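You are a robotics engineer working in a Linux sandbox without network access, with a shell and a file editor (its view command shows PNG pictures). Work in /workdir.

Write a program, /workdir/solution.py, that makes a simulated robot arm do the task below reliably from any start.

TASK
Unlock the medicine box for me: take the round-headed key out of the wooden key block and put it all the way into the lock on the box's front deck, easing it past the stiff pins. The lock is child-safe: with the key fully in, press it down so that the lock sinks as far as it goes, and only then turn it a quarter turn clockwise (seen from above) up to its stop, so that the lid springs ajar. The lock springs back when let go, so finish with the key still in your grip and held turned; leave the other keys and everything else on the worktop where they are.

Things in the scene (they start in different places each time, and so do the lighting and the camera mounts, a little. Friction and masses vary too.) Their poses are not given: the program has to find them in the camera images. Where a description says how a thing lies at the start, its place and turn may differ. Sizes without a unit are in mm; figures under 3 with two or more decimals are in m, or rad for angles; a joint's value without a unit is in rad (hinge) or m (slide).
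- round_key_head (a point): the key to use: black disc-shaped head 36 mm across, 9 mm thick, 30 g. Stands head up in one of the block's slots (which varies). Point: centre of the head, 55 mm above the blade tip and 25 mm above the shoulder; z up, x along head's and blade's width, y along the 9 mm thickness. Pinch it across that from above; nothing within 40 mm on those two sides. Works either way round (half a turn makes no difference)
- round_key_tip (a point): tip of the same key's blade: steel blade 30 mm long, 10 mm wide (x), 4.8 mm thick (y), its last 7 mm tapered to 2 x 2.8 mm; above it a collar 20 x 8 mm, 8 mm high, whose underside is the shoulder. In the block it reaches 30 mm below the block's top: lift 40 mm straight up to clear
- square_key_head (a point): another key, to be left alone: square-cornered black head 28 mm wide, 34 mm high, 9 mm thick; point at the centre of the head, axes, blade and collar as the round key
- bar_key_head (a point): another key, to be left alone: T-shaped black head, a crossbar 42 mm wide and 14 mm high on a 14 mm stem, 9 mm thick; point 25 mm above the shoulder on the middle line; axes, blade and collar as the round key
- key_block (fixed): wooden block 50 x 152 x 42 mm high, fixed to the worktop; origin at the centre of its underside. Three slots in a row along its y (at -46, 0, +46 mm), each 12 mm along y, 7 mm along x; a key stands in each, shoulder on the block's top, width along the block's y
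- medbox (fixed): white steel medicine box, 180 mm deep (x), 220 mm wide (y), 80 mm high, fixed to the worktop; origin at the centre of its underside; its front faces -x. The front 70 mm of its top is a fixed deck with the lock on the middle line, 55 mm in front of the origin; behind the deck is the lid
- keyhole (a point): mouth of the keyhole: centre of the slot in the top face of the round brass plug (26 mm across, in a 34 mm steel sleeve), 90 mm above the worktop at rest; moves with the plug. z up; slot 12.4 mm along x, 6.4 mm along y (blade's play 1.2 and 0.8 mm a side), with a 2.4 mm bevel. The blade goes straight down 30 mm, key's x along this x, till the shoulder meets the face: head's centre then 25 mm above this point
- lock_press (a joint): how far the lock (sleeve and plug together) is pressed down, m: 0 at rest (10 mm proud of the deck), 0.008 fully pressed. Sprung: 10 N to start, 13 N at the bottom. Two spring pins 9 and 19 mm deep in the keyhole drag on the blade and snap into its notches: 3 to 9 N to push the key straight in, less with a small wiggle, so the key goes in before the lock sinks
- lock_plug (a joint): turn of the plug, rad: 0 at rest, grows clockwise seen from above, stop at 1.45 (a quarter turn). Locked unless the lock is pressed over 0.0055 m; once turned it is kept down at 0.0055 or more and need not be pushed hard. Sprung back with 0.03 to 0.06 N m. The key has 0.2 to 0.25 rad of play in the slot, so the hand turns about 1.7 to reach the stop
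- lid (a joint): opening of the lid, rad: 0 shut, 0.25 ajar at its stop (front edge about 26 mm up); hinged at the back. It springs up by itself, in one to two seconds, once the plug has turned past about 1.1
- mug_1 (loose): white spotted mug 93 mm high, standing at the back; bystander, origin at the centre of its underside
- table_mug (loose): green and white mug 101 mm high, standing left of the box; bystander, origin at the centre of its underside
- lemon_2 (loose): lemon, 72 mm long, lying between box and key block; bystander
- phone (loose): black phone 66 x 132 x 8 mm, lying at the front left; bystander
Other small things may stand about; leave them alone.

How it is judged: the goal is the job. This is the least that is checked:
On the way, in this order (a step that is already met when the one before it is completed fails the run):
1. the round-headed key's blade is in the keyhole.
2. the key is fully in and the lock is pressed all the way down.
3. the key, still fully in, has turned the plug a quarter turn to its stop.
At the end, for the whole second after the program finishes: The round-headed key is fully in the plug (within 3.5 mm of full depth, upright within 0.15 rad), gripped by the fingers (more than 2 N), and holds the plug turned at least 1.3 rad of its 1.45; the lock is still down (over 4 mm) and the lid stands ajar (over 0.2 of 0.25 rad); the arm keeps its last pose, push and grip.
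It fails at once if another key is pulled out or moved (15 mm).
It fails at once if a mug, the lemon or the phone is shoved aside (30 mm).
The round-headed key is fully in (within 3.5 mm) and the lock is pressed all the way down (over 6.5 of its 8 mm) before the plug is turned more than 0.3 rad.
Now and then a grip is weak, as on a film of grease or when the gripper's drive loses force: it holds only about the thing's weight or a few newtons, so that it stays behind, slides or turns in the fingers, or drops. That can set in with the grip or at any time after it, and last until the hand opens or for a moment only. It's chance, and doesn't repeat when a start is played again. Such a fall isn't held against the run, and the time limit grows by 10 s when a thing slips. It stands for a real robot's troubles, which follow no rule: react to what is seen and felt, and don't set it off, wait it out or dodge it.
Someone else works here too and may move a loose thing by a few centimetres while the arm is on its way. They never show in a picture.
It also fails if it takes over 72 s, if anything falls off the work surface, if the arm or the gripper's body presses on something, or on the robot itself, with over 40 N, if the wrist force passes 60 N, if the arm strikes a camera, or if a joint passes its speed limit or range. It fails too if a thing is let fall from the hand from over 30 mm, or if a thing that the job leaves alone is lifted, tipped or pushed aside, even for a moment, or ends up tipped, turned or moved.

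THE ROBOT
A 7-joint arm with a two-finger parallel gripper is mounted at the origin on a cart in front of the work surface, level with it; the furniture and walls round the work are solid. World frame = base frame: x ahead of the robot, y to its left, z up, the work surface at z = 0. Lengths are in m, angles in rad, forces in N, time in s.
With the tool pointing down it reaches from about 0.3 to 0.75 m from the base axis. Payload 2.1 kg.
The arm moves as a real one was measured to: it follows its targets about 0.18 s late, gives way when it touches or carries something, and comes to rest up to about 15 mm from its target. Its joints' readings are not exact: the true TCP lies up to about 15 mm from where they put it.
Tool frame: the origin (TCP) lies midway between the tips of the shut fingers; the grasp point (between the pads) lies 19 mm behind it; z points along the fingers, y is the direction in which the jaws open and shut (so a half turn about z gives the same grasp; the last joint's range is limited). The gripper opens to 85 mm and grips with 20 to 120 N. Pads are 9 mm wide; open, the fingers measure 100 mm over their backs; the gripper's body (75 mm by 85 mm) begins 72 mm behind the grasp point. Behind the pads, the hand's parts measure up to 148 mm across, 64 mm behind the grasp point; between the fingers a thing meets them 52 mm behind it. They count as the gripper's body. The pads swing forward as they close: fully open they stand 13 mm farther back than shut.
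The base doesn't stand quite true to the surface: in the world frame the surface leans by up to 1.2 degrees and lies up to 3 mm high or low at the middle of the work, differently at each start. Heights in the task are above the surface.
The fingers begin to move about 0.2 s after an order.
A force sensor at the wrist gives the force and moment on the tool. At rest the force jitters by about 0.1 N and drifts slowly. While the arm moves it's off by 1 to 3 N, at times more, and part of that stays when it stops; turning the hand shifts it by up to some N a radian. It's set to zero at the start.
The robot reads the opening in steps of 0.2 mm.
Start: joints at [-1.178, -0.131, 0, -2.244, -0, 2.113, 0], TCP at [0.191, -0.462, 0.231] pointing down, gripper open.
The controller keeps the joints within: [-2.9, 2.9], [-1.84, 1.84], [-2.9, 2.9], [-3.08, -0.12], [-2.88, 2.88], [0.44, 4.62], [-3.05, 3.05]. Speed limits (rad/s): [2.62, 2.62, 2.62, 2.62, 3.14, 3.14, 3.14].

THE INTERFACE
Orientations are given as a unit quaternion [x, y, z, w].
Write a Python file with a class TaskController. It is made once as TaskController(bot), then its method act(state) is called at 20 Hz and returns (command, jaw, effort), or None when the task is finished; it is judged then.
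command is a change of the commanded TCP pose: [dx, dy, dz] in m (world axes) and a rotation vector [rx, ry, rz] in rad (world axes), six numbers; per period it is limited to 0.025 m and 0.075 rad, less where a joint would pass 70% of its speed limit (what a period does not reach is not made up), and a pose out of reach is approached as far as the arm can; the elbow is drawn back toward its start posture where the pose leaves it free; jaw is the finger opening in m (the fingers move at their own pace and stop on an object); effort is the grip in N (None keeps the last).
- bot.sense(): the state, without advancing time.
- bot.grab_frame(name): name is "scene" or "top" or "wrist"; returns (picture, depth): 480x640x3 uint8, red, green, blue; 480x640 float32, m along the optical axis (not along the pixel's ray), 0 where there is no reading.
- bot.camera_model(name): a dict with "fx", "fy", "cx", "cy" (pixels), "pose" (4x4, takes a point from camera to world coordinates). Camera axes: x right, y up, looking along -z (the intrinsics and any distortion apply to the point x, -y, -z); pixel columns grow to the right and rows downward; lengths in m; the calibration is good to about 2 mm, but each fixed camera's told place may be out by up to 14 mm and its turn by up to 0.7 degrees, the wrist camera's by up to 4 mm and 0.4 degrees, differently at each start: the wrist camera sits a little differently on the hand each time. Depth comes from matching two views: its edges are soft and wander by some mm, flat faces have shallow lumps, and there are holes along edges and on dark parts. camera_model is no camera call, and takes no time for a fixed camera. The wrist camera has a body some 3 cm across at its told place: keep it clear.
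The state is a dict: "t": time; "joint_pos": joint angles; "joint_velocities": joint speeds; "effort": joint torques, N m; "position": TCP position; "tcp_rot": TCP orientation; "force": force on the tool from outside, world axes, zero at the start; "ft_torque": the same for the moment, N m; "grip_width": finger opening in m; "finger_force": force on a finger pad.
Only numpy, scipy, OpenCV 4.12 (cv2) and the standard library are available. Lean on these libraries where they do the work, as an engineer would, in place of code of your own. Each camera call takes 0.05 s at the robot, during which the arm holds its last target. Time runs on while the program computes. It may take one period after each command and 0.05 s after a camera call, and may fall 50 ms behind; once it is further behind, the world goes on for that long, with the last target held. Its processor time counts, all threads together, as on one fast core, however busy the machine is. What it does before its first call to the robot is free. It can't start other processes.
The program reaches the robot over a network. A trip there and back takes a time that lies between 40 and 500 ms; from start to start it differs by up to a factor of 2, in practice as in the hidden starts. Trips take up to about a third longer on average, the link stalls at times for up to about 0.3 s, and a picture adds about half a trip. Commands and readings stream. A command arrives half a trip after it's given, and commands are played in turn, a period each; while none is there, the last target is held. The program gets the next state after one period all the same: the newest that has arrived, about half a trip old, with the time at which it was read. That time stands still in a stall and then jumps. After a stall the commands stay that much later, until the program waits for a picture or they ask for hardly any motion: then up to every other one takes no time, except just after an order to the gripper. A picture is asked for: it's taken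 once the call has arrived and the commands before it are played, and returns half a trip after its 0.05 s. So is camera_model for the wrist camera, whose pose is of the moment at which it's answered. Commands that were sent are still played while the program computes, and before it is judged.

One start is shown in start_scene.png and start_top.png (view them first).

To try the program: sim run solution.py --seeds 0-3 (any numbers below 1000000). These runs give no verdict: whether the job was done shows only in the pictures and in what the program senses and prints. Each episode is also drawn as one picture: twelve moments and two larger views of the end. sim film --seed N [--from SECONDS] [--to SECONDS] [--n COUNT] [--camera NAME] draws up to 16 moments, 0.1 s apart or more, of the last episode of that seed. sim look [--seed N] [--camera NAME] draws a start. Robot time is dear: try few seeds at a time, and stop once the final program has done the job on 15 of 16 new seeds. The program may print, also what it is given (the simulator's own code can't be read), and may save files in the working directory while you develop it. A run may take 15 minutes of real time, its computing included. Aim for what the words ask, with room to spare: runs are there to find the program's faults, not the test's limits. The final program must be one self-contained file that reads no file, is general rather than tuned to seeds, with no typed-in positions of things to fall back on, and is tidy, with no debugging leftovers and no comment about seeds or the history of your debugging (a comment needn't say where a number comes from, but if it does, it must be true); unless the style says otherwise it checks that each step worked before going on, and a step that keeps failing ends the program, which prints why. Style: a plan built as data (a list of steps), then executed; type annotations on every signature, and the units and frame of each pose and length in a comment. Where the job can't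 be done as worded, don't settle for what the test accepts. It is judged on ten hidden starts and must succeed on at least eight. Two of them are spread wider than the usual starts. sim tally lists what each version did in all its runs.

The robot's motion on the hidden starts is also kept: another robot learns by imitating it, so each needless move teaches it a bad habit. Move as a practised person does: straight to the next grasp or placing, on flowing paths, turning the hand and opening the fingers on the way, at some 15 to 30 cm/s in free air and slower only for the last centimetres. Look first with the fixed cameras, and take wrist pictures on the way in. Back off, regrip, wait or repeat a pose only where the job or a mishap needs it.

View /workdir/start_scene.png

View /workdir/start_top.png

```bash
cd /workdir; ls -la; sim --help; sim run --help; sim film --help; sim look --help; nproc; python3 -V; pip list 2>/dev/null
```

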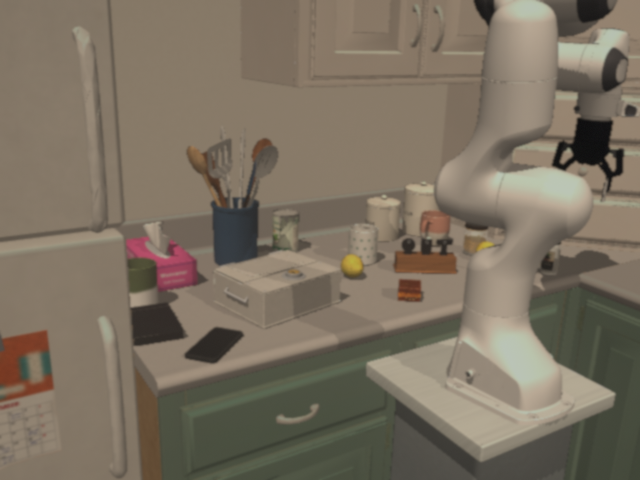

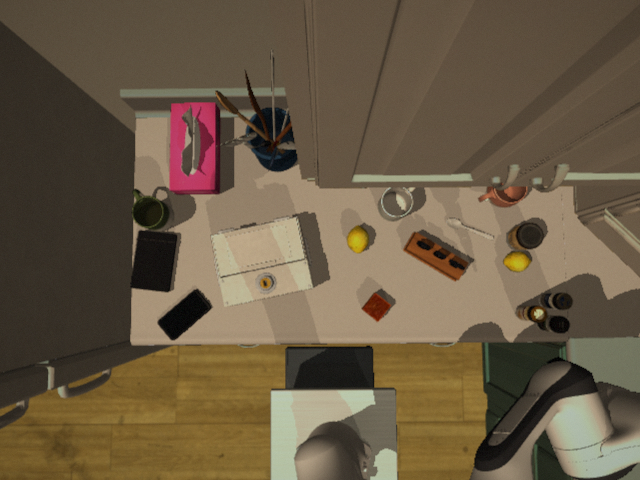

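```text
total 708
drwxr-xr-x  3 agent agent   4096 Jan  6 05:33 .
drwxr-xr-x 23 root  root    4096 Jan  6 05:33 ..
drwxr-xr-x  2 agent agent   4096 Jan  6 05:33 pics
-rw-r--r--  1 agent agent 271649 Jan  1  1970 start_scene.png
-rw-r--r--  1 agent agent 434904 Jan  1  1970 start_top.png
usage: sim [-h] {run,look,film,tally} ...

positional arguments:
  {run,look,film,tally}

options:
  -h, --help            show this help message and exit
usage: sim run [-h] [--seeds SEEDS] [--film] program

positional arguments:
  program

options:
  -h, --help     show this help message and exit
  --seeds SEEDS
  --film
usage: sim film [-h] [--seed SEED] [--from START] [--to STOP] [--n N]
                [--camera CAMERA]

options:
  -h, --help       show this help message and exit
  --seed SEED
  --from START
  --to STOP
  --n N
  --camera CAMERA
usage: sim look [-h] [--seed SEED] [--camera CAMERA]

options:
  -h, --help       show this help message and exit
  --seed SEED
  --camera CAMERA
4
Python 3.13.15
```

```bash
cd /workdir; sim tally; for s in 0 1 2 3; do sim look --seed $s; done; sim look --seed 0 --camera wrist; ls pics; python3 -c "import numpy,scipy,cv2;print(numpy.__version__,scipy.__version__,cv2.__version__)"; python3 -c "import matplotlib"
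```

```text
no runs yet
picture: /workdir/pics/look_1.png
picture: /workdir/pics/look_2.png
picture: /workdir/pics/look_3.png
picture: /workdir/pics/look_4.png
picture: /workdir/pics/look_5.png
look_1.png
look_2.png
look_3.png
look_4.png
look_5.png
2.3.5 1.16.1 4.12.0
Traceback (most recent call last):
  File "<string>", line 1, in <module>
    import matplotlib
ModuleNotFoundError: No module named 'matplotlib'
```

View /workdir/pics/look_1.png

View /workdir/pics/look_2.png

View /workdir/pics/look_3.png

View /workdir/pics/look_5.png

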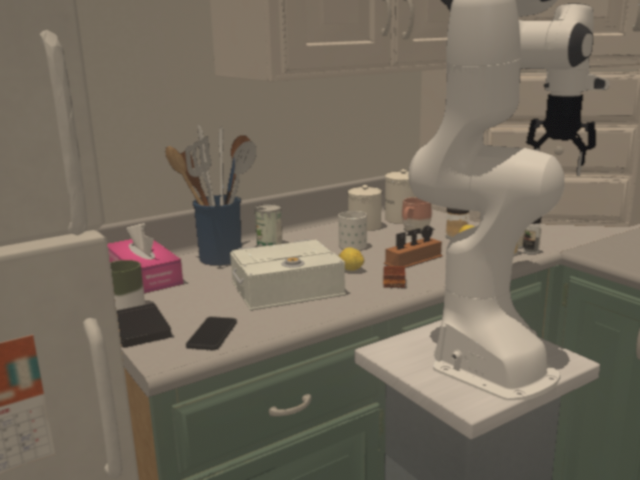

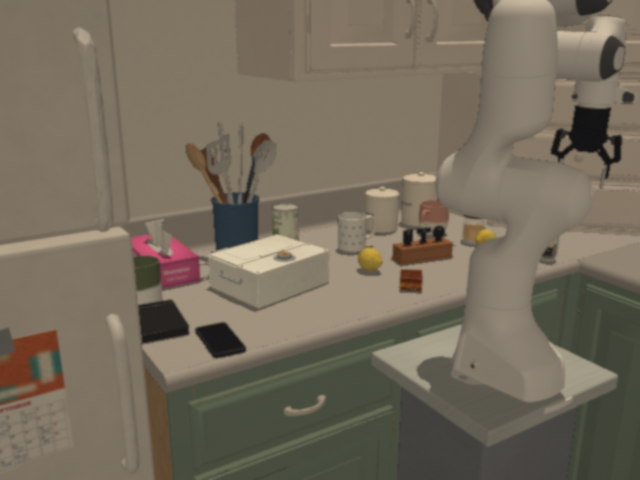

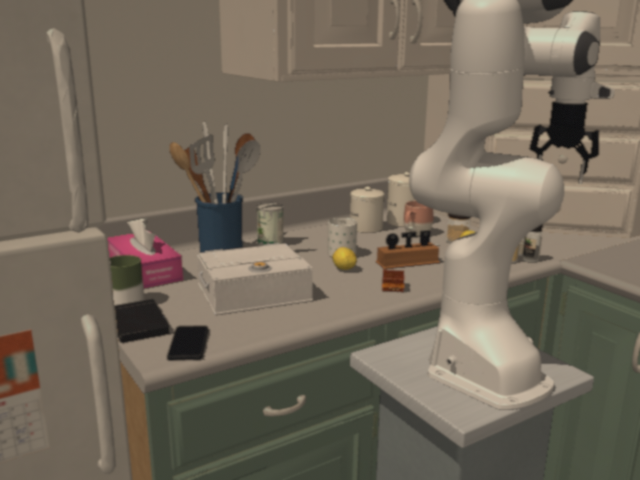

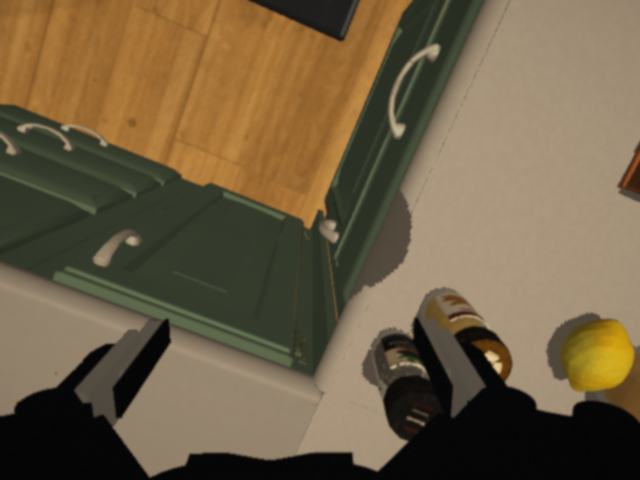

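```bash
cd /workdir; mkdir -p data; cat > probe.py <<'E'
import numpy as np, pickle, time, os, glob
class TaskController:
    def __init__(s,bot):
        d={}
        d['state']=bot.sense()
        for n in ('top','scene','wrist'):
            d[n]=bot.grab_frame(n); d[n+'_cam']=bot.camera_model(n); print(n,bot.sense()['t'])
        print(d['state'])
        for n in ('top','scene','wrist'): print(d[n+'_cam'])
        pickle.dump(d,open('data/start_%d.pkl'%(time.time_ns()),'wb'))
    def act(s,st): return None
E
time sim run probe.py --seeds 0-7; ls data
```

```text
seed 0: ran (1.75 s)
  peaks (forces smoothed over 0.04 s; joint_speed as a share of its limit): {'wrist_N': 0.09, 'joint_speed': 0.0}
  printed:
    top 0.1083
    scene 0.2333
    wrist 0.425
    {'t': 0.0, 'joint_pos': array([-1.17800799e+00, -1.32402048e-01,  1.80832791e-05, -2.24316188e+00,
           -2.72191072e-07,  2.11238038e+00,  1.47129417e-05]), 'joint_velocities': array([-0.00109824,  0.00080191, -0.00096084,  0.00027858,  0.00022621,
            0.00126983, -0.00070257]), 'effort': array([ -0.11265305, -25.79458321,  -0.2395476 ,  23.00031606,
             0.68650043,   2.34843698,   0.16865209]), 'position': array([ 0.19151555, -0.46222007,  0.23218885]), 'tcp_rot': array([ 8.31495065e-01, -5.55531548e-01,  6.73019291e-04,  4.51213618e-04]), 'force': array([0., 0., 0.]), 'ft_torque': array([-0.00224233, -0.00145042, -0.00337282]), 'finger_force': 0.0, 'grip_width': 0.0855}
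    {'fx': 532.8502131593003, 'fy': 532.8502131593003, 'cx': 318.830978434539, 'cy': 241.02008041586154, 'pose': array([[-0.00301831,  0.99621297, -0.08689418,  0.42613251],
           [-0.99994529, -0.00387699, -0.00971476,  0.02994335],
           [-0.01001485,  0.0868601 ,  0.99617018,  1.39684871],
           [ 0.        ,  0.        ,  0.        ,  1.        ]])}
    {'fx': 650.0901751504148, 'fy': 650.0901751504148, 'cx': 312.95936336747326, 'cy': 245.6628210866037, 'pose': array([[-0.55143754,  0.2585577 , -0.7931359 , -0.73796046],
           [-0.83334658, -0.21413508,  0.50958772,  0.79688845],
           [-0.03808039,  0.94196289,  0.33355029,  0.59255645],
           [ 0.        ,  0.        ,  0.        ,  1.        ]])}
    {'fx': 483.903094101094, 'fy': 483.903094101094, 'cx': 318.7082516136189, 'cy': 241.9560915458818, 'pose': array([[ 9.23349225e-01, -3.71677741e-01, -9.63424356e-02,
             1.74375072e-01],
           [ 3.83960554e-01,  8.94270930e-01,  2.29899536e-01,
            -3.94399403e-01],
           [ 7.07699436e-04, -2.49269253e-01,  9.68433962e-01,
             4.04132393e-01],
           [ 0.00000000e+00,  0.00000000e+00,  0.00000000e+00,
             1.00000000e+00]])}
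seed 1: ran (1.92 s)
  peaks (forces smoothed over 0.04 s; joint_speed as a share of its limit): {'wrist_N': 0.05, 'joint_speed': 0.0}
  printed:
    top 0.1333
    scene 0.3167
    wrist 0.575
    {'t': 0.0, 'joint_pos': array([-1.17799847e+00, -1.32399199e-01,  1.79070539e-06, -2.24317259e+00,
            2.41654999e-06,  2.11240305e+00, -3.91202775e-06]), 'joint_velocities': array([-0.00086805,  0.00080423,  0.00132669,  0.00049045,  0.00064675,
           -0.00030173,  0.00020147]), 'effort': array([  0.41026594, -25.91633635,   0.35159802,  22.97220858,
             0.70561681,   2.34124644,   0.16813828]), 'position': array([ 0.19151394, -0.46222282,  0.2321845 ]), 'tcp_rot': array([ 8.31498007e-01, -5.55527137e-01,  6.78035342e-04,  4.51897723e-04]), 'force': array([0., 0., 0.]), 'ft_torque': array([ 0.00332833, -0.00761508,  0.002253  ]), 'finger_force': 0.0, 'grip_width': 0.0855}
    {'fx': 532.8502131593003, 'fy': 532.8502131593003, 'cx': 318.830978434539, 'cy': 241.02008041586154, 'pose': array([[-0.01897893,  0.99872057, -0.04687251,  0.4384469 ],
           [-0.99981869, -0.01888568,  0.0024316 ,  0.03933697],
           [ 0.00154327,  0.04691017,  0.99889792,  1.38469876],
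           [ 0.        ,  0.        ,  0.        ,  1.        ]])}
    {'fx': 650.0901751504148, 'fy': 650.0901751504148, 'cx': 312.95936336747326, 'cy': 245.6628210866037, 'pose': array([[-0.52587942,  0.28622083, -0.80095473, -0.70883833],
           [-0.85055839, -0.17571704,  0.49565507,  0.82479465],
           [ 0.00112541,  0.94191356,  0.3358535 ,  0.59537727],
           [ 0.        ,  0.        ,  0.        ,  1.        ]])}
    {'fx': 483.903094101094, 'fy': 483.903094101094, 'cx': 318.7082516136189, 'cy': 241.9560915458818, 'pose': array([[ 9.23350498e-01, -3.71674456e-01, -9.63429146e-02,
             1.74375819e-01],
           [ 3.83957493e-01,  8.94271722e-01,  2.29901569e-01,
            -3.94398243e-01],
           [ 7.08203472e-04, -2.49271313e-01,  9.68433431e-01,
             4.04137051e-01],
           [ 0.00000000e+00,  0.00000000e+00,  0.00000000e+00,
             1.00000000e+00]])}
seed 2: ran (1.93 s)
  peaks (forces smoothed over 0.04 s; joint_speed as a share of its limit): {'wrist_N': 0.06, 'joint_speed': 0.0}
  printed:
    top 0.1417
    scene 0.325
    wrist 0.5917
    {'t': 0.0, 'joint_pos': array([-1.17798207e+00, -1.32391640e-01,  2.47276413e-05, -2.24316196e+00,
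           -7.73679737e-06,  2.11241353e+00,  2.38118832e-06]), 'joint_velocities': array([ 0.00063031,  0.00048698,  0.00076835, -0.00151827,  0.00059851,
           -0.00065949,  0.00042281]), 'effort': array([ -0.23761637, -25.76431823,  -0.39213571,  23.00766237,
             0.68772533,   2.35160106,   0.15592684]), 'position': array([ 0.19153241, -0.46222261,  0.23218654]), 'tcp_rot': array([ 8.31508578e-01, -5.55511304e-01,  6.80423168e-04,  4.60525501e-04]), 'force': array([0., 0., 0.]), 'ft_torque': array([ 0.00083823,  0.0043731 , -0.00238175]), 'finger_force': 0.0, 'grip_width': 0.0855}
    {'fx': 532.8502131593003, 'fy': 532.8502131593003, 'cx': 318.830978434539, 'cy': 241.02008041586154, 'pose': array([[-0.03056841,  0.99530793, -0.09180247,  0.40381829],
           [-0.99930196, -0.03240547, -0.01858722,  0.00676071],
           [-0.02147491,  0.09117021,  0.99560375,  1.41983149],
           [ 0.        ,  0.        ,  0.        ,  1.        ]])}
    {'fx': 650.0901751504148, 'fy': 650.0901751504148, 'cx': 312.95936336747326, 'cy': 245.6628210866037, 'pose': array([[-0.53247951,  0.27380833, -0.80093356, -0.74745274],
           [-0.84627101, -0.19128061,  0.49722944,  0.8014737 ],
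           [-0.0170575 ,  0.94257134,  0.33356905,  0.58721816],
           [ 0.        ,  0.        ,  0.        ,  1.        ]])}
    {'fx': 483.903094101094, 'fy': 483.903094101094, 'cx': 318.7082516136189, 'cy': 241.9560915458818, 'pose': array([[ 9.23342710e-01, -3.71693331e-01, -9.63447279e-02,
             1.74390314e-01],
           [ 3.83976224e-01,  8.94264512e-01,  2.29898330e-01,
            -3.94396081e-01],
           [ 7.05994878e-04, -2.49269032e-01,  9.68434020e-01,
             4.04138997e-01],
           [ 0.00000000e+00,  0.00000000e+00,  0.00000000e+00,
             1.00000000e+00]])}
seed 3: ran (1.79 s)
  peaks (forces smoothed over 0.04 s; joint_speed as a share of its limit): {'wrist_N': 0.07, 'joint_speed': 0.0}
  printed:
    top 0.1083
    scene 0.2583
    wrist 0.4583
    {'t': 0.0, 'joint_pos': array([-1.17796673e+00, -1.32405413e-01,  3.84276586e-05, -2.24316684e+00,
            1.50697037e-05,  2.11239945e+00,  5.30156099e-06]), 'joint_velocities': array([ 2.33816986e-05,  1.10360159e-03, -3.22232198e-04, -8.85884395e-04,
           -1.61956875e-04, -1.36735299e-03,  5.02361180e-05]), 'effort': array([ -0.5374104 , -26.12443659,  -0.73281083,  22.88295213,
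             0.67510112,   2.32929579,   0.17309224]), 'position': array([ 0.19154817, -0.46221079,  0.23218994]), 'tcp_rot': array([ 8.31512542e-01, -5.55505375e-01,  6.83200415e-04,  4.51696020e-04]), 'force': array([0., 0., 0.]), 'ft_torque': array([-0.00221515, -0.00307946, -0.00470903]), 'finger_force': 0.0, 'grip_width': 0.0855}
    {'fx': 532.8502131593003, 'fy': 532.8502131593003, 'cx': 318.830978434539, 'cy': 241.02008041586154, 'pose': array([[-0.01214376,  0.99580588, -0.09068174,  0.3951032 ],
           [-0.99991415, -0.01253999, -0.00380096,  0.01841321],
           [-0.00492217,  0.0906278 ,  0.99587267,  1.40949578],
           [ 0.        ,  0.        ,  0.        ,  1.        ]])}
    {'fx': 650.0901751504148, 'fy': 650.0901751504148, 'cx': 312.95936336747326, 'cy': 245.6628210866037, 'pose': array([[-0.5181367 ,  0.26387424, -0.81357529, -0.7446402 ],
           [-0.85524637, -0.14941063,  0.4962158 ,  0.81975452],
           [ 0.00938177,  0.95291492,  0.30309262,  0.56339659],
           [ 0.        ,  0.        ,  0.        ,  1.        ]])}
    {'fx': 483.903094101094, 'fy': 483.903094101094, 'cx': 318.7082516136189, 'cy': 241.9560915458818, 'pose': array([[ 9.23324518e-01, -3.71735712e-01, -9.63555622e-02,
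             1.74402977e-01],
           [ 3.84019973e-01,  8.94244996e-01,  2.29901168e-01,
            -3.94387090e-01],
           [ 7.03004720e-04, -2.49275846e-01,  9.68432268e-01,
             4.04137328e-01],
           [ 0.00000000e+00,  0.00000000e+00,  0.00000000e+00,
             1.00000000e+00]])}
seed 4: ran (1.84 s)
  peaks (forces smoothed over 0.04 s; joint_speed as a share of its limit): {'wrist_N': 0.06, 'joint_speed': 0.0}
  printed:
    top 0.1167
    scene 0.275
    wrist 0.5083
    {'t': 0.0, 'joint_pos': array([-1.17799609e+00, -1.32402483e-01,  5.18639333e-06, -2.24315863e+00,
            4.37870636e-06,  2.11239685e+00, -1.51995314e-05]), 'joint_velocities': array([-2.59483535e-04, -6.75143343e-05, -9.54168837e-04, -2.67881366e-04,
            6.47679718e-06, -7.79766565e-04,  1.09574151e-03]), 'effort': array([  0.32282385, -26.0483359 ,   0.23533464,  22.92833368,
             0.68880559,   2.3448269 ,   0.15266025]), 'position': array([ 0.19151862, -0.46222566,  0.23219202]), 'tcp_rot': array([ 8.31502455e-01, -5.55520472e-01,  6.82972418e-04,  4.54456987e-04]), 'force': array([0., 0., 0.]), 'ft_torque': array([ 0.00874663, -0.0062822 ,  0.00939288]), 'finger_force': 0.0, 'grip_width': 0.0855}
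    {'fx': 532.8502131593003, 'fy': 532.8502131593003, 'cx': 318.830978434539, 'cy': 241.02008041586154, 'pose': array([[-0.03803224,  0.99625049, -0.07770786,  0.43554656],
           [-0.99923984, -0.0372495 ,  0.01149816,  0.03972839],
           [ 0.00856047,  0.0780861 ,  0.99690987,  1.38040428],
           [ 0.        ,  0.        ,  0.        ,  1.        ]])}
    {'fx': 650.0901751504148, 'fy': 650.0901751504148, 'cx': 312.95936336747326, 'cy': 245.6628210866037, 'pose': array([[-0.53265732,  0.30117349, -0.79093028, -0.72039533],
           [-0.84612029, -0.16865012,  0.50560616,  0.83360847],
           [ 0.01888469,  0.93853698,  0.34466172,  0.61947633],
           [ 0.        ,  0.        ,  0.        ,  1.        ]])}
    {'fx': 483.903094101094, 'fy': 483.903094101094, 'cx': 318.7082516136189, 'cy': 241.9560915458818, 'pose': array([[ 9.23350375e-01, -3.71674511e-01, -9.63438745e-02,
             1.74374604e-01],
           [ 3.83957788e-01,  8.94271121e-01,  2.29903413e-01,
            -3.94396894e-01],
           [ 7.08305900e-04, -2.49273384e-01,  9.68432898e-01,
             4.04138263e-01],
           [ 0.00000000e+00,  0.00000000e+00,  0.00000000e+00,
             1.00000000e+00]])}
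seed 5: ran (2.04 s)
  peaks (forces smoothed over 0.04 s; joint_speed as a share of its limit): {'wrist_N': 0.07, 'joint_speed': 0.0}
  printed:
    top 0.1167
    scene 0.4833
    wrist 0.7083
    {'t': 0.0, 'joint_pos': array([-1.17799353e+00, -1.32397548e-01,  1.48730195e-05, -2.24317668e+00,
            6.32533491e-06,  2.11238890e+00, -1.79645624e-05]), 'joint_velocities': array([-0.0006907 ,  0.00015289,  0.00039118,  0.00082485,  0.00042749,
           -0.00156934, -0.00083898]), 'effort': array([ -0.16923669, -25.65409208,  -0.31379473,  23.02676006,
             0.68286966,   2.35817242,   0.17349061]), 'position': array([ 0.19152047, -0.46221348,  0.23218054]), 'tcp_rot': array([ 8.31506333e-01, -5.55514690e-01,  6.70222492e-04,  4.45699463e-04]), 'force': array([0., 0., 0.]), 'ft_torque': array([-0.00073919,  0.00197858,  0.00317168]), 'finger_force': 0.0, 'grip_width': 0.0855}
    {'fx': 532.8502131593003, 'fy': 532.8502131593003, 'cx': 318.830978434539, 'cy': 241.02008041586154, 'pose': array([[-0.0252232 ,  0.9949953 , -0.09668581,  0.3968164 ],
           [-0.99956819, -0.02656044, -0.01256857,  0.00940017],
           [-0.01507369,  0.09632704,  0.99523559,  1.40773912],
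           [ 0.        ,  0.        ,  0.        ,  1.        ]])}
    {'fx': 650.0901751504148, 'fy': 650.0901751504148, 'cx': 312.95936336747326, 'cy': 245.6628210866037, 'pose': array([[-0.52623347,  0.25408185, -0.81149291, -0.72722976],
           [-0.8500581 , -0.18176286,  0.49433135,  0.82609437],
           [-0.02189865,  0.94994983,  0.31163404,  0.59218409],
           [ 0.        ,  0.        ,  0.        ,  1.        ]])}
    {'fx': 483.903094101094, 'fy': 483.903094101094, 'cx': 318.7082516136189, 'cy': 241.9560915458818, 'pose': array([[ 9.23345617e-01, -3.71686706e-01, -9.63424332e-02,
             1.74386032e-01],
           [ 3.83969234e-01,  8.94267946e-01,  2.29896647e-01,
            -3.94398703e-01],
           [ 7.06422502e-04, -2.49266592e-01,  9.68434648e-01,
             4.04135849e-01],
           [ 0.00000000e+00,  0.00000000e+00,  0.00000000e+00,
             1.00000000e+00]])}
seed 6: ran (2.02 s)
  peaks (forces smoothed over 0.04 s; joint_speed as a share of its limit): {'wrist_N': 0.07, 'joint_speed': 0.0}
  printed:
    top 0.15
    scene 0.3833
    wrist 0.675
    {'t': 0.0, 'joint_pos': array([-1.17800874e+00, -1.32407061e-01,  2.35555325e-06, -2.24316809e+00,
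           -1.07363351e-05,  2.11240967e+00, -1.66581940e-06]), 'joint_velocities': array([ 5.03235880e-05,  1.60186072e-04, -4.56288341e-04,  1.85673255e-04,
            1.39059572e-04, -1.04050282e-03, -6.48351674e-04]), 'effort': array([  0.31804684, -25.82857603,   0.22809195,  22.98747398,
             0.68417885,   2.35097246,   0.15964248]), 'position': array([ 0.19150868, -0.46223006,  0.23219109]), 'tcp_rot': array([ 8.31496561e-01, -5.55529288e-01,  6.82774441e-04,  4.61893051e-04]), 'force': array([0., 0., 0.]), 'ft_torque': array([0.00384803, 0.00140034, 0.00178474]), 'finger_force': 0.0, 'grip_width': 0.0855}
    {'fx': 532.8502131593003, 'fy': 532.8502131593003, 'cx': 318.830978434539, 'cy': 241.02008041586154, 'pose': array([[ 0.02697053,  0.99713782, -0.07063121,  0.42074223],
           [-0.99963367,  0.02674318, -0.00416269,  0.01194482],
           [-0.00226188,  0.0707176 ,  0.99749381,  1.41929588],
           [ 0.        ,  0.        ,  0.        ,  1.        ]])}
    {'fx': 650.0901751504148, 'fy': 650.0901751504148, 'cx': 312.95936336747326, 'cy': 245.6628210866037, 'pose': array([[-0.53756412,  0.27006703, -0.79880449, -0.70975086],
           [-0.84300411, -0.1937036 ,  0.50181967,  0.83589706],
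           [-0.01920636,  0.94315572,  0.33179572,  0.62793311],
           [ 0.        ,  0.        ,  0.        ,  1.        ]])}
    {'fx': 483.903094101094, 'fy': 483.903094101094, 'cx': 318.7082516136189, 'cy': 241.9560915458818, 'pose': array([[ 9.23350454e-01, -3.71674676e-01, -9.63424806e-02,
             1.74375949e-01],
           [ 3.83957598e-01,  8.94272043e-01,  2.29900143e-01,
            -3.94399306e-01],
           [ 7.08325922e-04, -2.49269829e-01,  9.68433813e-01,
             4.04135469e-01],
           [ 0.00000000e+00,  0.00000000e+00,  0.00000000e+00,
             1.00000000e+00]])}
seed 7: ran (1.77 s)
  peaks (forces smoothed over 0.04 s; joint_speed as a share of its limit): {'wrist_N': 0.06, 'joint_speed': 0.0}
  printed:
    top 0.1167
    scene 0.2583
    wrist 0.45
    {'t': 0.0, 'joint_pos': array([-1.17798878e+00, -1.32390907e-01,  2.87518881e-05, -2.24318106e+00,
            4.54177986e-06,  2.11239178e+00, -2.19010484e-06]), 'joint_velocities': array([ 3.26439117e-05,  5.73650275e-04,  3.62873114e-04, -9.12625037e-04,
            2.61406860e-04,  1.96228479e-04, -7.43886575e-04]), 'effort': array([ -0.38148103, -25.77252521,  -0.58845513,  23.01882185,
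             0.67755252,   2.33773738,   0.17041209]), 'position': array([ 0.19152787, -0.46220861,  0.23217546]), 'tcp_rot': array([ 8.31507352e-01, -5.55513171e-01,  6.65911516e-04,  4.44823838e-04]), 'force': array([0., 0., 0.]), 'ft_torque': array([-0.00469718,  0.00314563,  0.00852172]), 'finger_force': 0.0, 'grip_width': 0.0855}
    {'fx': 532.8502131593003, 'fy': 532.8502131593003, 'cx': 318.830978434539, 'cy': 241.02008041586154, 'pose': array([[-0.0124495 ,  0.99619906, -0.08621165,  0.40188337],
           [-0.99987315, -0.01154597,  0.01097109,  0.02007024],
           [ 0.00993399,  0.0863373 ,  0.99621644,  1.38234331],
           [ 0.        ,  0.        ,  0.        ,  1.        ]])}
    {'fx': 650.0901751504148, 'fy': 650.0901751504148, 'cx': 312.95936336747326, 'cy': 245.6628210866037, 'pose': array([[-0.5362478 ,  0.24145076, -0.80878911, -0.75961904],
           [-0.84346429, -0.18930193,  0.50272534,  0.80738204],
           [-0.03172192,  0.95177009,  0.30516783,  0.57488711],
           [ 0.        ,  0.        ,  0.        ,  1.        ]])}
    {'fx': 483.903094101094, 'fy': 483.903094101094, 'cx': 318.7082516136189, 'cy': 241.9560915458818, 'pose': array([[ 9.23333373e-01, -3.71715456e-01, -9.63488578e-02,
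             1.74394978e-01],
           [ 3.83998680e-01,  8.94255354e-01,  2.29896447e-01,
            -3.94391380e-01],
           [ 7.04419427e-04, -2.49268896e-01,  9.68434056e-01,
             4.04135570e-01],
           [ 0.00000000e+00,  0.00000000e+00,  0.00000000e+00,
             1.00000000e+00]])}
8 run
start_1799213687334043174.pkl
start_1799213687445103584.pkl
start_1799213687490734986.pkl
start_1799213687671240075.pkl
start_1799213696498635939.pkl
start_1799213696601869703.pkl
start_1799213696643128613.pkl
start_1799213697010442215.pkl

real	0m15.997s
user	0m0.030s
sys	0m0.004s
```

```bash
cd /workdir; cat > v1.py <<'E'
import numpy as np,pickle,glob,cv2
from scipy.spatial.transform import Rotation as R
np.set_printoptions(precision=4,suppress=True)
def cloud(dep,c):
    v,u=np.mgrid[:480,:640]
    P=np.stack([(u-c['cx'])/c['fx']*dep,-(v-c['cy'])/c['fy']*dep,-dep],-1)
    return P@c['pose'][:3,:3].T+c['pose'][:3,3]
if __name__=='__main__':
  rows=[];rs=[]
  for f in sorted(glob.glob('data/start_*')):
    d=pickle.load(open(f,'rb'))
    img,dep=d['top'];P=cloud(dep,d['top_cam'])
    h=cv2.applyColorMap(np.clip((P[...,2]+.02)/.14*255,0,255).astype('u1'),cv2.COLORMAP_JET);h[dep==0]=0
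    rows.append(cv2.resize(np.hstack([img[160:350,170:530,::-1],h[160:350,170:530]]),None,fx=2,fy=2))
    T=np.eye(4);T[:3,:3]=R.from_quat(d['state']['tcp_rot']).as_matrix();T[:3,3]=d['state']['position']
    print(np.linalg.inv(T)@d['wrist_cam']['pose'])
    img,dep=d['scene'];P=cloud(dep,d['scene_cam'])
    h=cv2.applyColorMap(np.clip((P[...,2]+.02)/.14*255,0,255).astype('u1'),cv2.COLORMAP_JET);h[dep==0]=0
    rs.append(cv2.resize(np.hstack([img[200:300,360:480,::-1],h[200:300,360:480]]),None,fx=3,fy=3,interpolation=cv2.INTER_CUBIC))
  cv2.imwrite('a.png',np.vstack(rows[:4]));cv2.imwrite('b.png',np.vstack(rows[4:]))
  cv2.imwrite('c.png',np.hstack([np.vstack(rs[:4]),np.vstack(rs[4:])]))
E
python3 v1.py | head -12
```

View /workdir/a.png

View /workdir/b.png

View /workdir/c.png

```text
[[-0.0013 -0.9688 -0.2477 -0.0689]
 [-1.      0.0011  0.001  -0.0101]
 [-0.0007  0.2477 -0.9688 -0.1721]
 [ 0.      0.      0.      1.    ]]
[[-0.0013 -0.9688 -0.2477 -0.0689]
 [-1.      0.0011  0.001  -0.0101]
 [-0.0007  0.2477 -0.9688 -0.1721]
 [ 0.      0.      0.      1.    ]]
[[-0.0013 -0.9688 -0.2477 -0.0689]
 [-1.      0.0011  0.001  -0.0101]
 [-0.0007  0.2477 -0.9688 -0.1721]
 [ 0.      0.      0.      1.    ]]
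```

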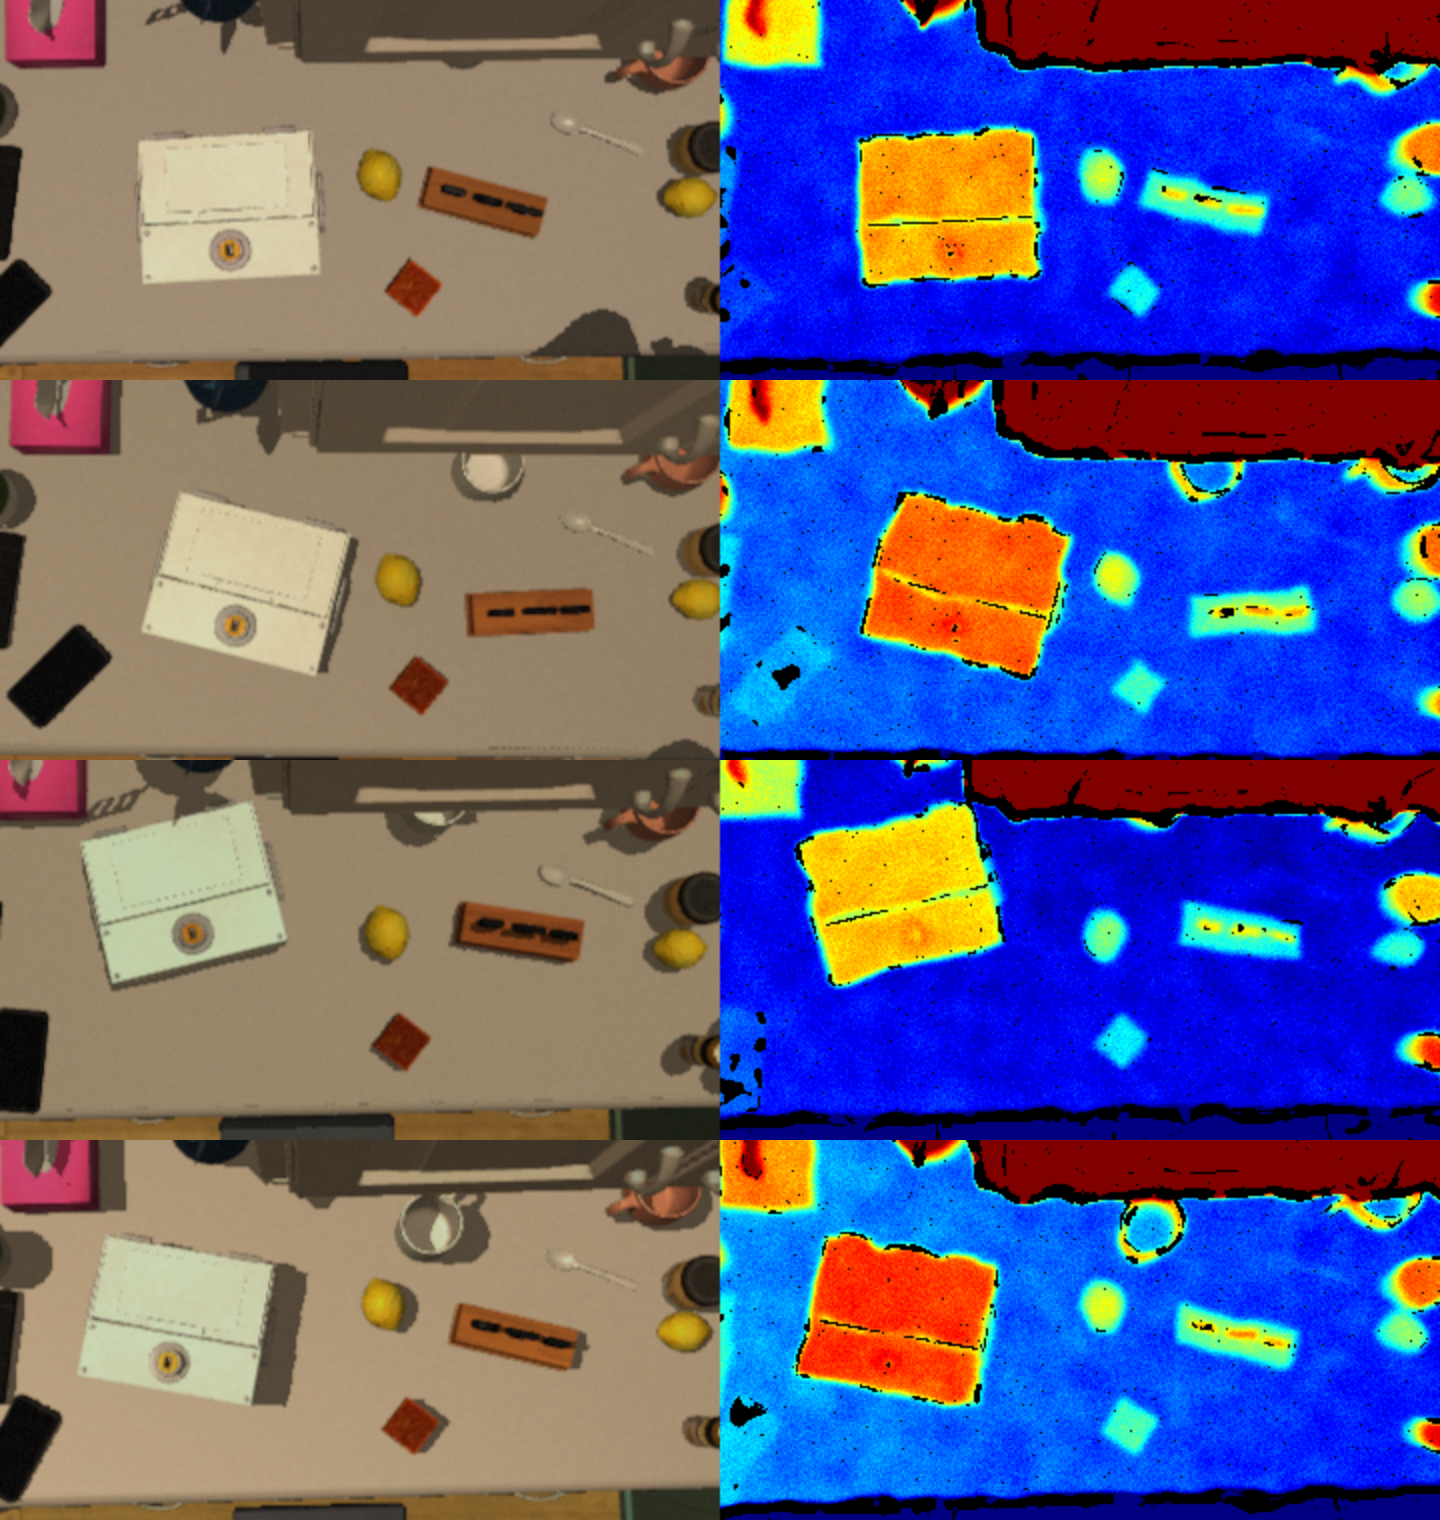

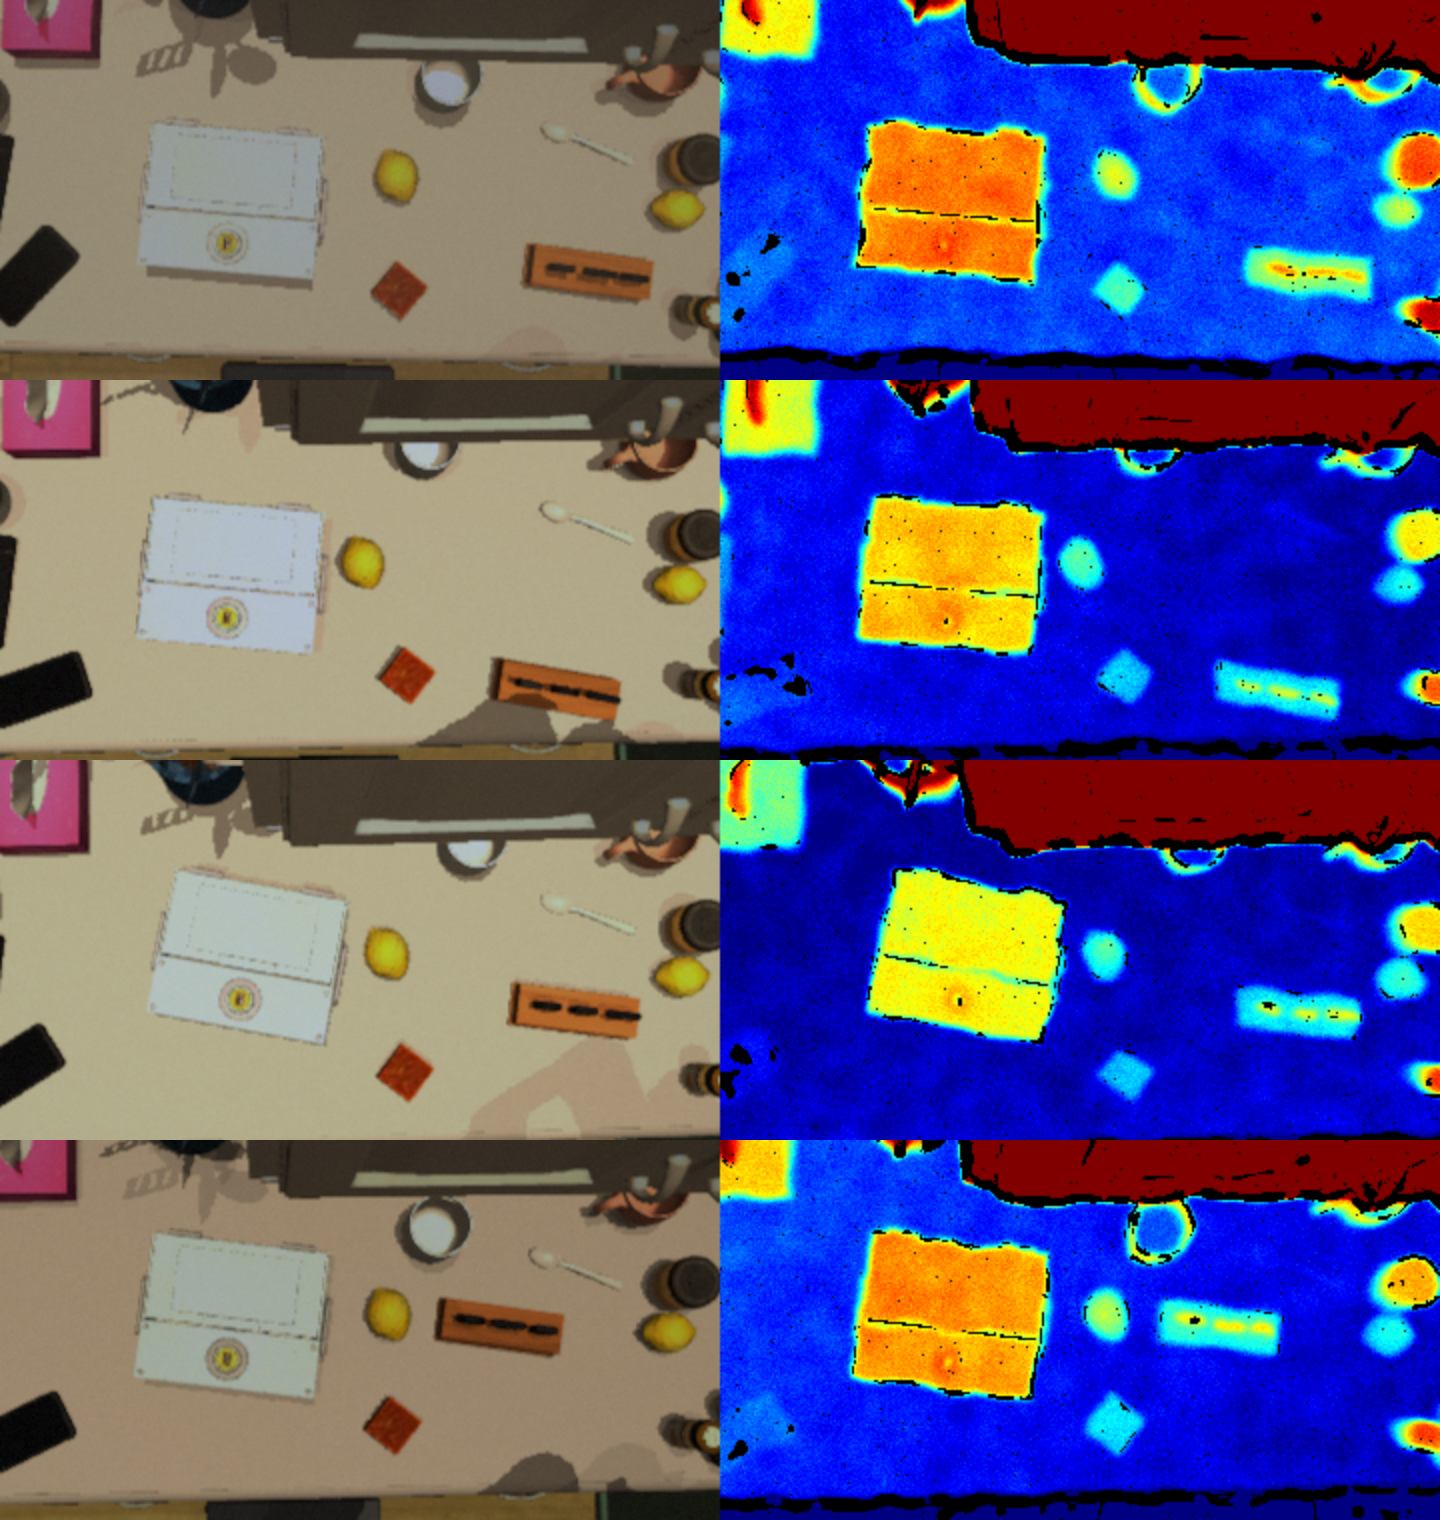

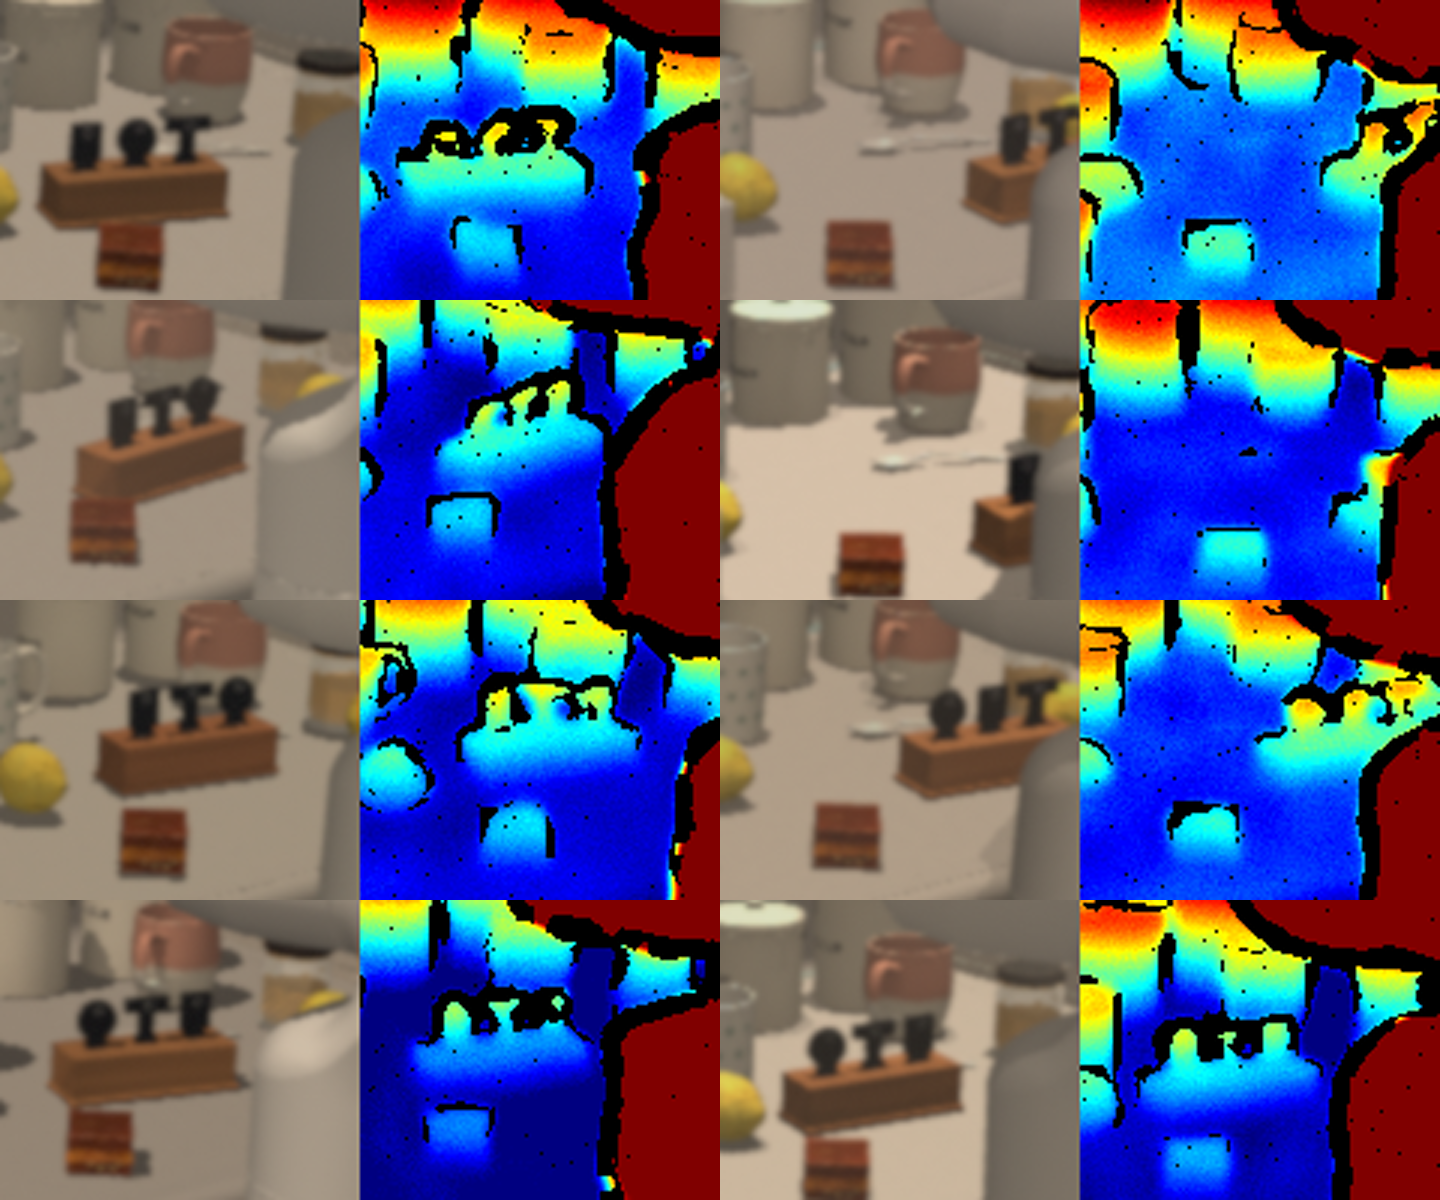

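```bash
cd /workdir; cat > coarse.py <<'E'
import numpy as np, cv2
def cloud(dep,c):
    v,u=np.mgrid[:480,:640]
    P=np.stack([(u-c['cx'])/c['fx']*dep,-(v-c['cy'])/c['fy']*dep,-dep],-1)
    return P@c['pose'][:3,:3].T+c['pose'][:3,3]
def coarse(img,dep,c):
    P=cloud(dep,c); r=np.hypot(P[...,0],P[...,1])
    ok=(dep>0)&(P[...,0]>0.25)&(r<0.85)
    Q=P[ok&(abs(P[...,2])<0.04)][::5]
    A=np.c_[Q[:,:2],np.ones(len(Q))]; co=np.array([0,0,np.median(Q[:,2])])
    for tol in (.015,.008,.005,.004):
        m=abs(Q[:,2]-A@co)<tol; co=np.linalg.lstsq(A[m],Q[m,2],rcond=None)[0]
    H=P[...,2]-(P[...,0]*co[0]+P[...,1]*co[1]+co[2])
    hsv=cv2.cvtColor(img,cv2.COLOR_RGB2HSV)
    def onplane(mask,h):
        v,u=np.nonzero(mask); d=np.stack([(u-c['cx'])/c['fx'],-(v-c['cy'])/c['fy'],-np.ones(len(u))],-1)@c['pose'][:3,:3].T
        o=c['pose'][:3,3]; n=np.array([-co[0],-co[1],1]); return o+d*((co[2]+h-o@n)/(d@n))[:,None]
    def rect(mask,h,size):
        n,lab,st,_=cv2.connectedComponentsWithStats(mask.astype('u1')); best=None
        for i in range(1,n):
            if st[i,4]<200: continue
            W=onplane(lab==i,h); (x,y),(a,b),ang=cv2.minAreaRect(W[:,:2].astype('f4')); ang=np.radians(ang)
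            if a>b: a,b,ang=b,a,ang+np.pi/2
            e=abs(a-size[0])+abs(b-size[1])
            if best is None or e<best[0]: best=(e,np.array([x,y,W[:,2].mean()]),(ang+np.pi/2)%np.pi-np.pi/2,lab==i,a,b)
        return best
    k=np.ones((5,5),'u1')
    m=cv2.morphologyEx((ok&(H>.06)&(H<.1)).astype('u1'),cv2.MORPH_CLOSE,k); m=cv2.morphologyEx(m,cv2.MORPH_OPEN,k)
    box=rect(m,.08,(.18,.22))
    br=box[3]&(hsv[...,1]>110)&(hsv[...,0]>10)&(hsv[...,0]<35)&(cv2.erode(box[3].astype('u1'),k)>0)
    lock=np.median(onplane(br,.09),0)
    wood=(hsv[...,1]>120)&(hsv[...,0]<18)&(hsv[...,2]>40)&((H>.02)|(dep==0))&(H<.1)
    blk=rect(cv2.morphologyEx(wood.astype('u1'),cv2.MORPH_CLOSE,k),.042,(.05,.152))
    return co,box,lock,blk
if __name__=='__main__':
    import glob,pickle,time
    np.set_printoptions(precision=4,suppress=True)
    for f in sorted(glob.glob('data/start_*')):
        d=pickle.load(open(f,'rb'));t=time.time()
        co,box,lock,blk=coarse(*d['top'],d['top_cam'])
        print(co,'box',box[1],np.array([box[2],*box[4:]]),'lock',lock,np.linalg.norm(lock[:2]-box[1][:2]).round(4),'blk',blk[1],np.array([blk[2],*blk[4:]]),round(time.time()-t,3))
E
python3 coarse.py
cat > probe2.py <<'E'
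import numpy as np, pickle, time, cv2
from scipy.spatial.transform import Rotation as R
exec(open('coarse.py').read().split("if __name__")[0])
class TaskController:
    def __init__(s,bot):
        s.bot=bot; s.log=[]; s.pics=[]; s.g=s.run(); s.jaw=.085
    def act(s,st):
        s.st=st
        try: c=next(s.g)
        except StopIteration:
            pickle.dump((s.log,s.pics),open('data/p2_%d.pkl'%time.time_ns(),'wb')); return None
        s.log.append((dict(st),s.p.copy(),s.yaw)); return c,s.jaw,60
    def pic(s,name):
        t0=s.bot.sense()['t']; f=s.bot.grab_frame('wrist'); st=s.bot.sense(); s.pics.append((name,f,dict(st),len(s.log))); print(name,t0,st['t'],st['position']-s.p,st['force'])
    def move(s,p,yaw,T,picat=None):
        p0,y0=s.p.copy(),s.yaw; n=int(T*20)
        for i in range(1,n+1):
            u=i/n; u=u**3*(10-15*u+6*u*u); q=p0+(p-p0)*u; y=y0+(yaw-y0)*u
            c=np.r_[q-s.p,0,0,y-s.yaw]; s.p,s.yaw=q,y; yield c
            if picat and i==int(n*picat): s.pic('moving')
    def wait(s,T):
        for i in range(int(T*20)): yield np.zeros(6)
    def run(s):
        s.p=s.st['position'].copy(); s.yaw=-1.178
        s.pic('start')
        co,box,lock,blk=coarse(*s.bot.grab_frame('top'),s.bot.camera_model('top'))
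        print(co,box[1:3],lock,blk[1:3])
        yield from s.move(blk[1]+[0,0,.13],blk[2]-np.pi/2,2.0,.6)
        yield from s.wait(.8); s.pic('above'); s.jaw=.045
        yield from s.move(blk[1]+[0,0,.075],blk[2]-np.pi/2,.8)
        yield from s.wait(.8); s.pic('low'); s.jaw=.009
        yield from s.move(blk[1]+[0,0,.13],blk[2]-np.pi/2,.8)
        yield from s.move(lock+[0,0,.09],box[2],2.4,.8)
        yield from s.wait(.8); s.pic('lock')
        yield from s.move(lock+[0,0,.045],box[2],.8)
        yield from s.wait(.8); s.pic('locklow')
        for d in ([.002,0,0],[.002,0,0],[0,.002,0],[0,.002,0],[-.004,-.004,0]):
            yield from s.move(s.p+d,box[2],.2); yield from s.wait(.6)
        yield from s.move(s.p,box[2]-1.7,2.2); yield from s.wait(.8); s.pic('turned')
E
sim run probe2.py --seeds 0
```

```text
[ 0.0131 -0.0019 -0.0065] box [0.4636 0.113  0.0794] [0.0389 0.1823 0.2196] lock [0.4075 0.1108 0.0887] 0.0561 blk [ 0.465  -0.2125  0.042 ] [-0.2729  0.0548  0.1567] 0.094
[-0.0021  0.0115  0.0088] box [0.4937 0.1083 0.089 ] [-0.2465  0.1851  0.2233] lock [0.4373 0.1202 0.0993] 0.0577 blk [ 0.4537 -0.2502  0.047 ] [0.0679 0.0538 0.1557] 0.033
[-0.0161  0.0074  0.0016] box [0.5416 0.182  0.0742] [0.2321 0.1866 0.2181] lock [0.4896 0.1654 0.0849] 0.0546 blk [ 0.4843 -0.2456  0.034 ] [-0.184   0.0553  0.155 ] 0.032
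[0.0057 0.0186 0.008 ] box [0.5111 0.182  0.0943] [-0.227   0.1819  0.2197] lock [0.4563 0.1962 0.1042] 0.0567 blk [ 0.4772 -0.2438  0.0482] [-0.2609  0.0543  0.1572] 0.037
[-0.0123 -0.0027  0.0105] box [0.467  0.101  0.0845] [-0.044   0.1847  0.2185] lock [0.4126 0.1048 0.0951] 0.0545 blk [ 0.3871 -0.3563  0.0487] [-0.0974  0.0535  0.1618] 0.038
[-0.0026  0.0167 -0.0065] box [0.4889 0.1129 0.074 ] [-0.0945  0.1826  0.2196] lock [0.4344 0.1175 0.0843] 0.0547 blk [ 0.3329 -0.2969  0.0296] [-0.1961  0.0525  0.1614] 0.035
[-0.0162 -0.0021 -0.006 ] box [0.5018 0.0872 0.0657] [-0.2271  0.1846  0.2209] lock [0.4467 0.1006 0.0765] 0.0566 blk [ 0.4148 -0.324   0.0299] [-0.1623  0.0546  0.1556] 0.04
[ 0.019   0.017  -0.0103] box [0.5008 0.0883 0.0807] [-0.149   0.1827  0.2209] lock [0.4467 0.0936 0.0898] 0.0544 blk [ 0.4847 -0.248   0.0367] [-0.1486  0.0547  0.1558] 0.036
seed 0: ran (19.57 s)
  peaks (forces smoothed over 0.04 s; joint_speed as a share of its limit): {'wrist_N': 2.45, 'joint_speed': 0.45}
  printed:
    start 0.0 0.1083 [-4.07752697e-06 -1.38608660e-05  9.85365037e-06] [-0.02665888  0.1261687   0.04175686]
    [-0.00341195  0.01149018  0.00961622] (array([0.49254802, 0.1077107 , 0.08916352]), np.float64(-0.2509695100682876)) [0.43728156 0.1202262  0.09950571] (array([ 0.45463258, -0.25025064,  0.04718087]), np.float64(0.04456966115696814))
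    moving 1.425 1.5833 [-0.02297889 -0.02011729  0.00819088] [0.48730045 2.05600885 0.59626876]
    above 3.1833 3.3167 [-0.00729234  0.00569649  0.00121376] [ 0.31156069 -0.21654546 -0.32677615]
    low 4.9167 5.05 [-7.97809053e-05  2.85970334e-03  6.93556077e-04] [-0.34047897 -0.02124068 -0.29348033]
    moving 7.75 7.8833 [ 0.00634545 -0.01564725 -0.0037025 ] [-0.48726295  2.02409057  1.28942264]
    lock 9.1833 9.325 [-0.0008356  -0.00062214 -0.00285998] [-0.59909735  0.01210377  0.11602064]
    locklow 10.925 11.075 [-0.00054332  0.00198213  0.00189402] [-0.79031209  0.23306811 -0.10422972]
    turned 18.075 18.2417 [0.00077395 0.00062845 0.00241433] [-0.35927524 -0.58390154 -0.84759345]
seed 0 drawn, picture: /workdir/pics/film_9_0.png
1 run
```

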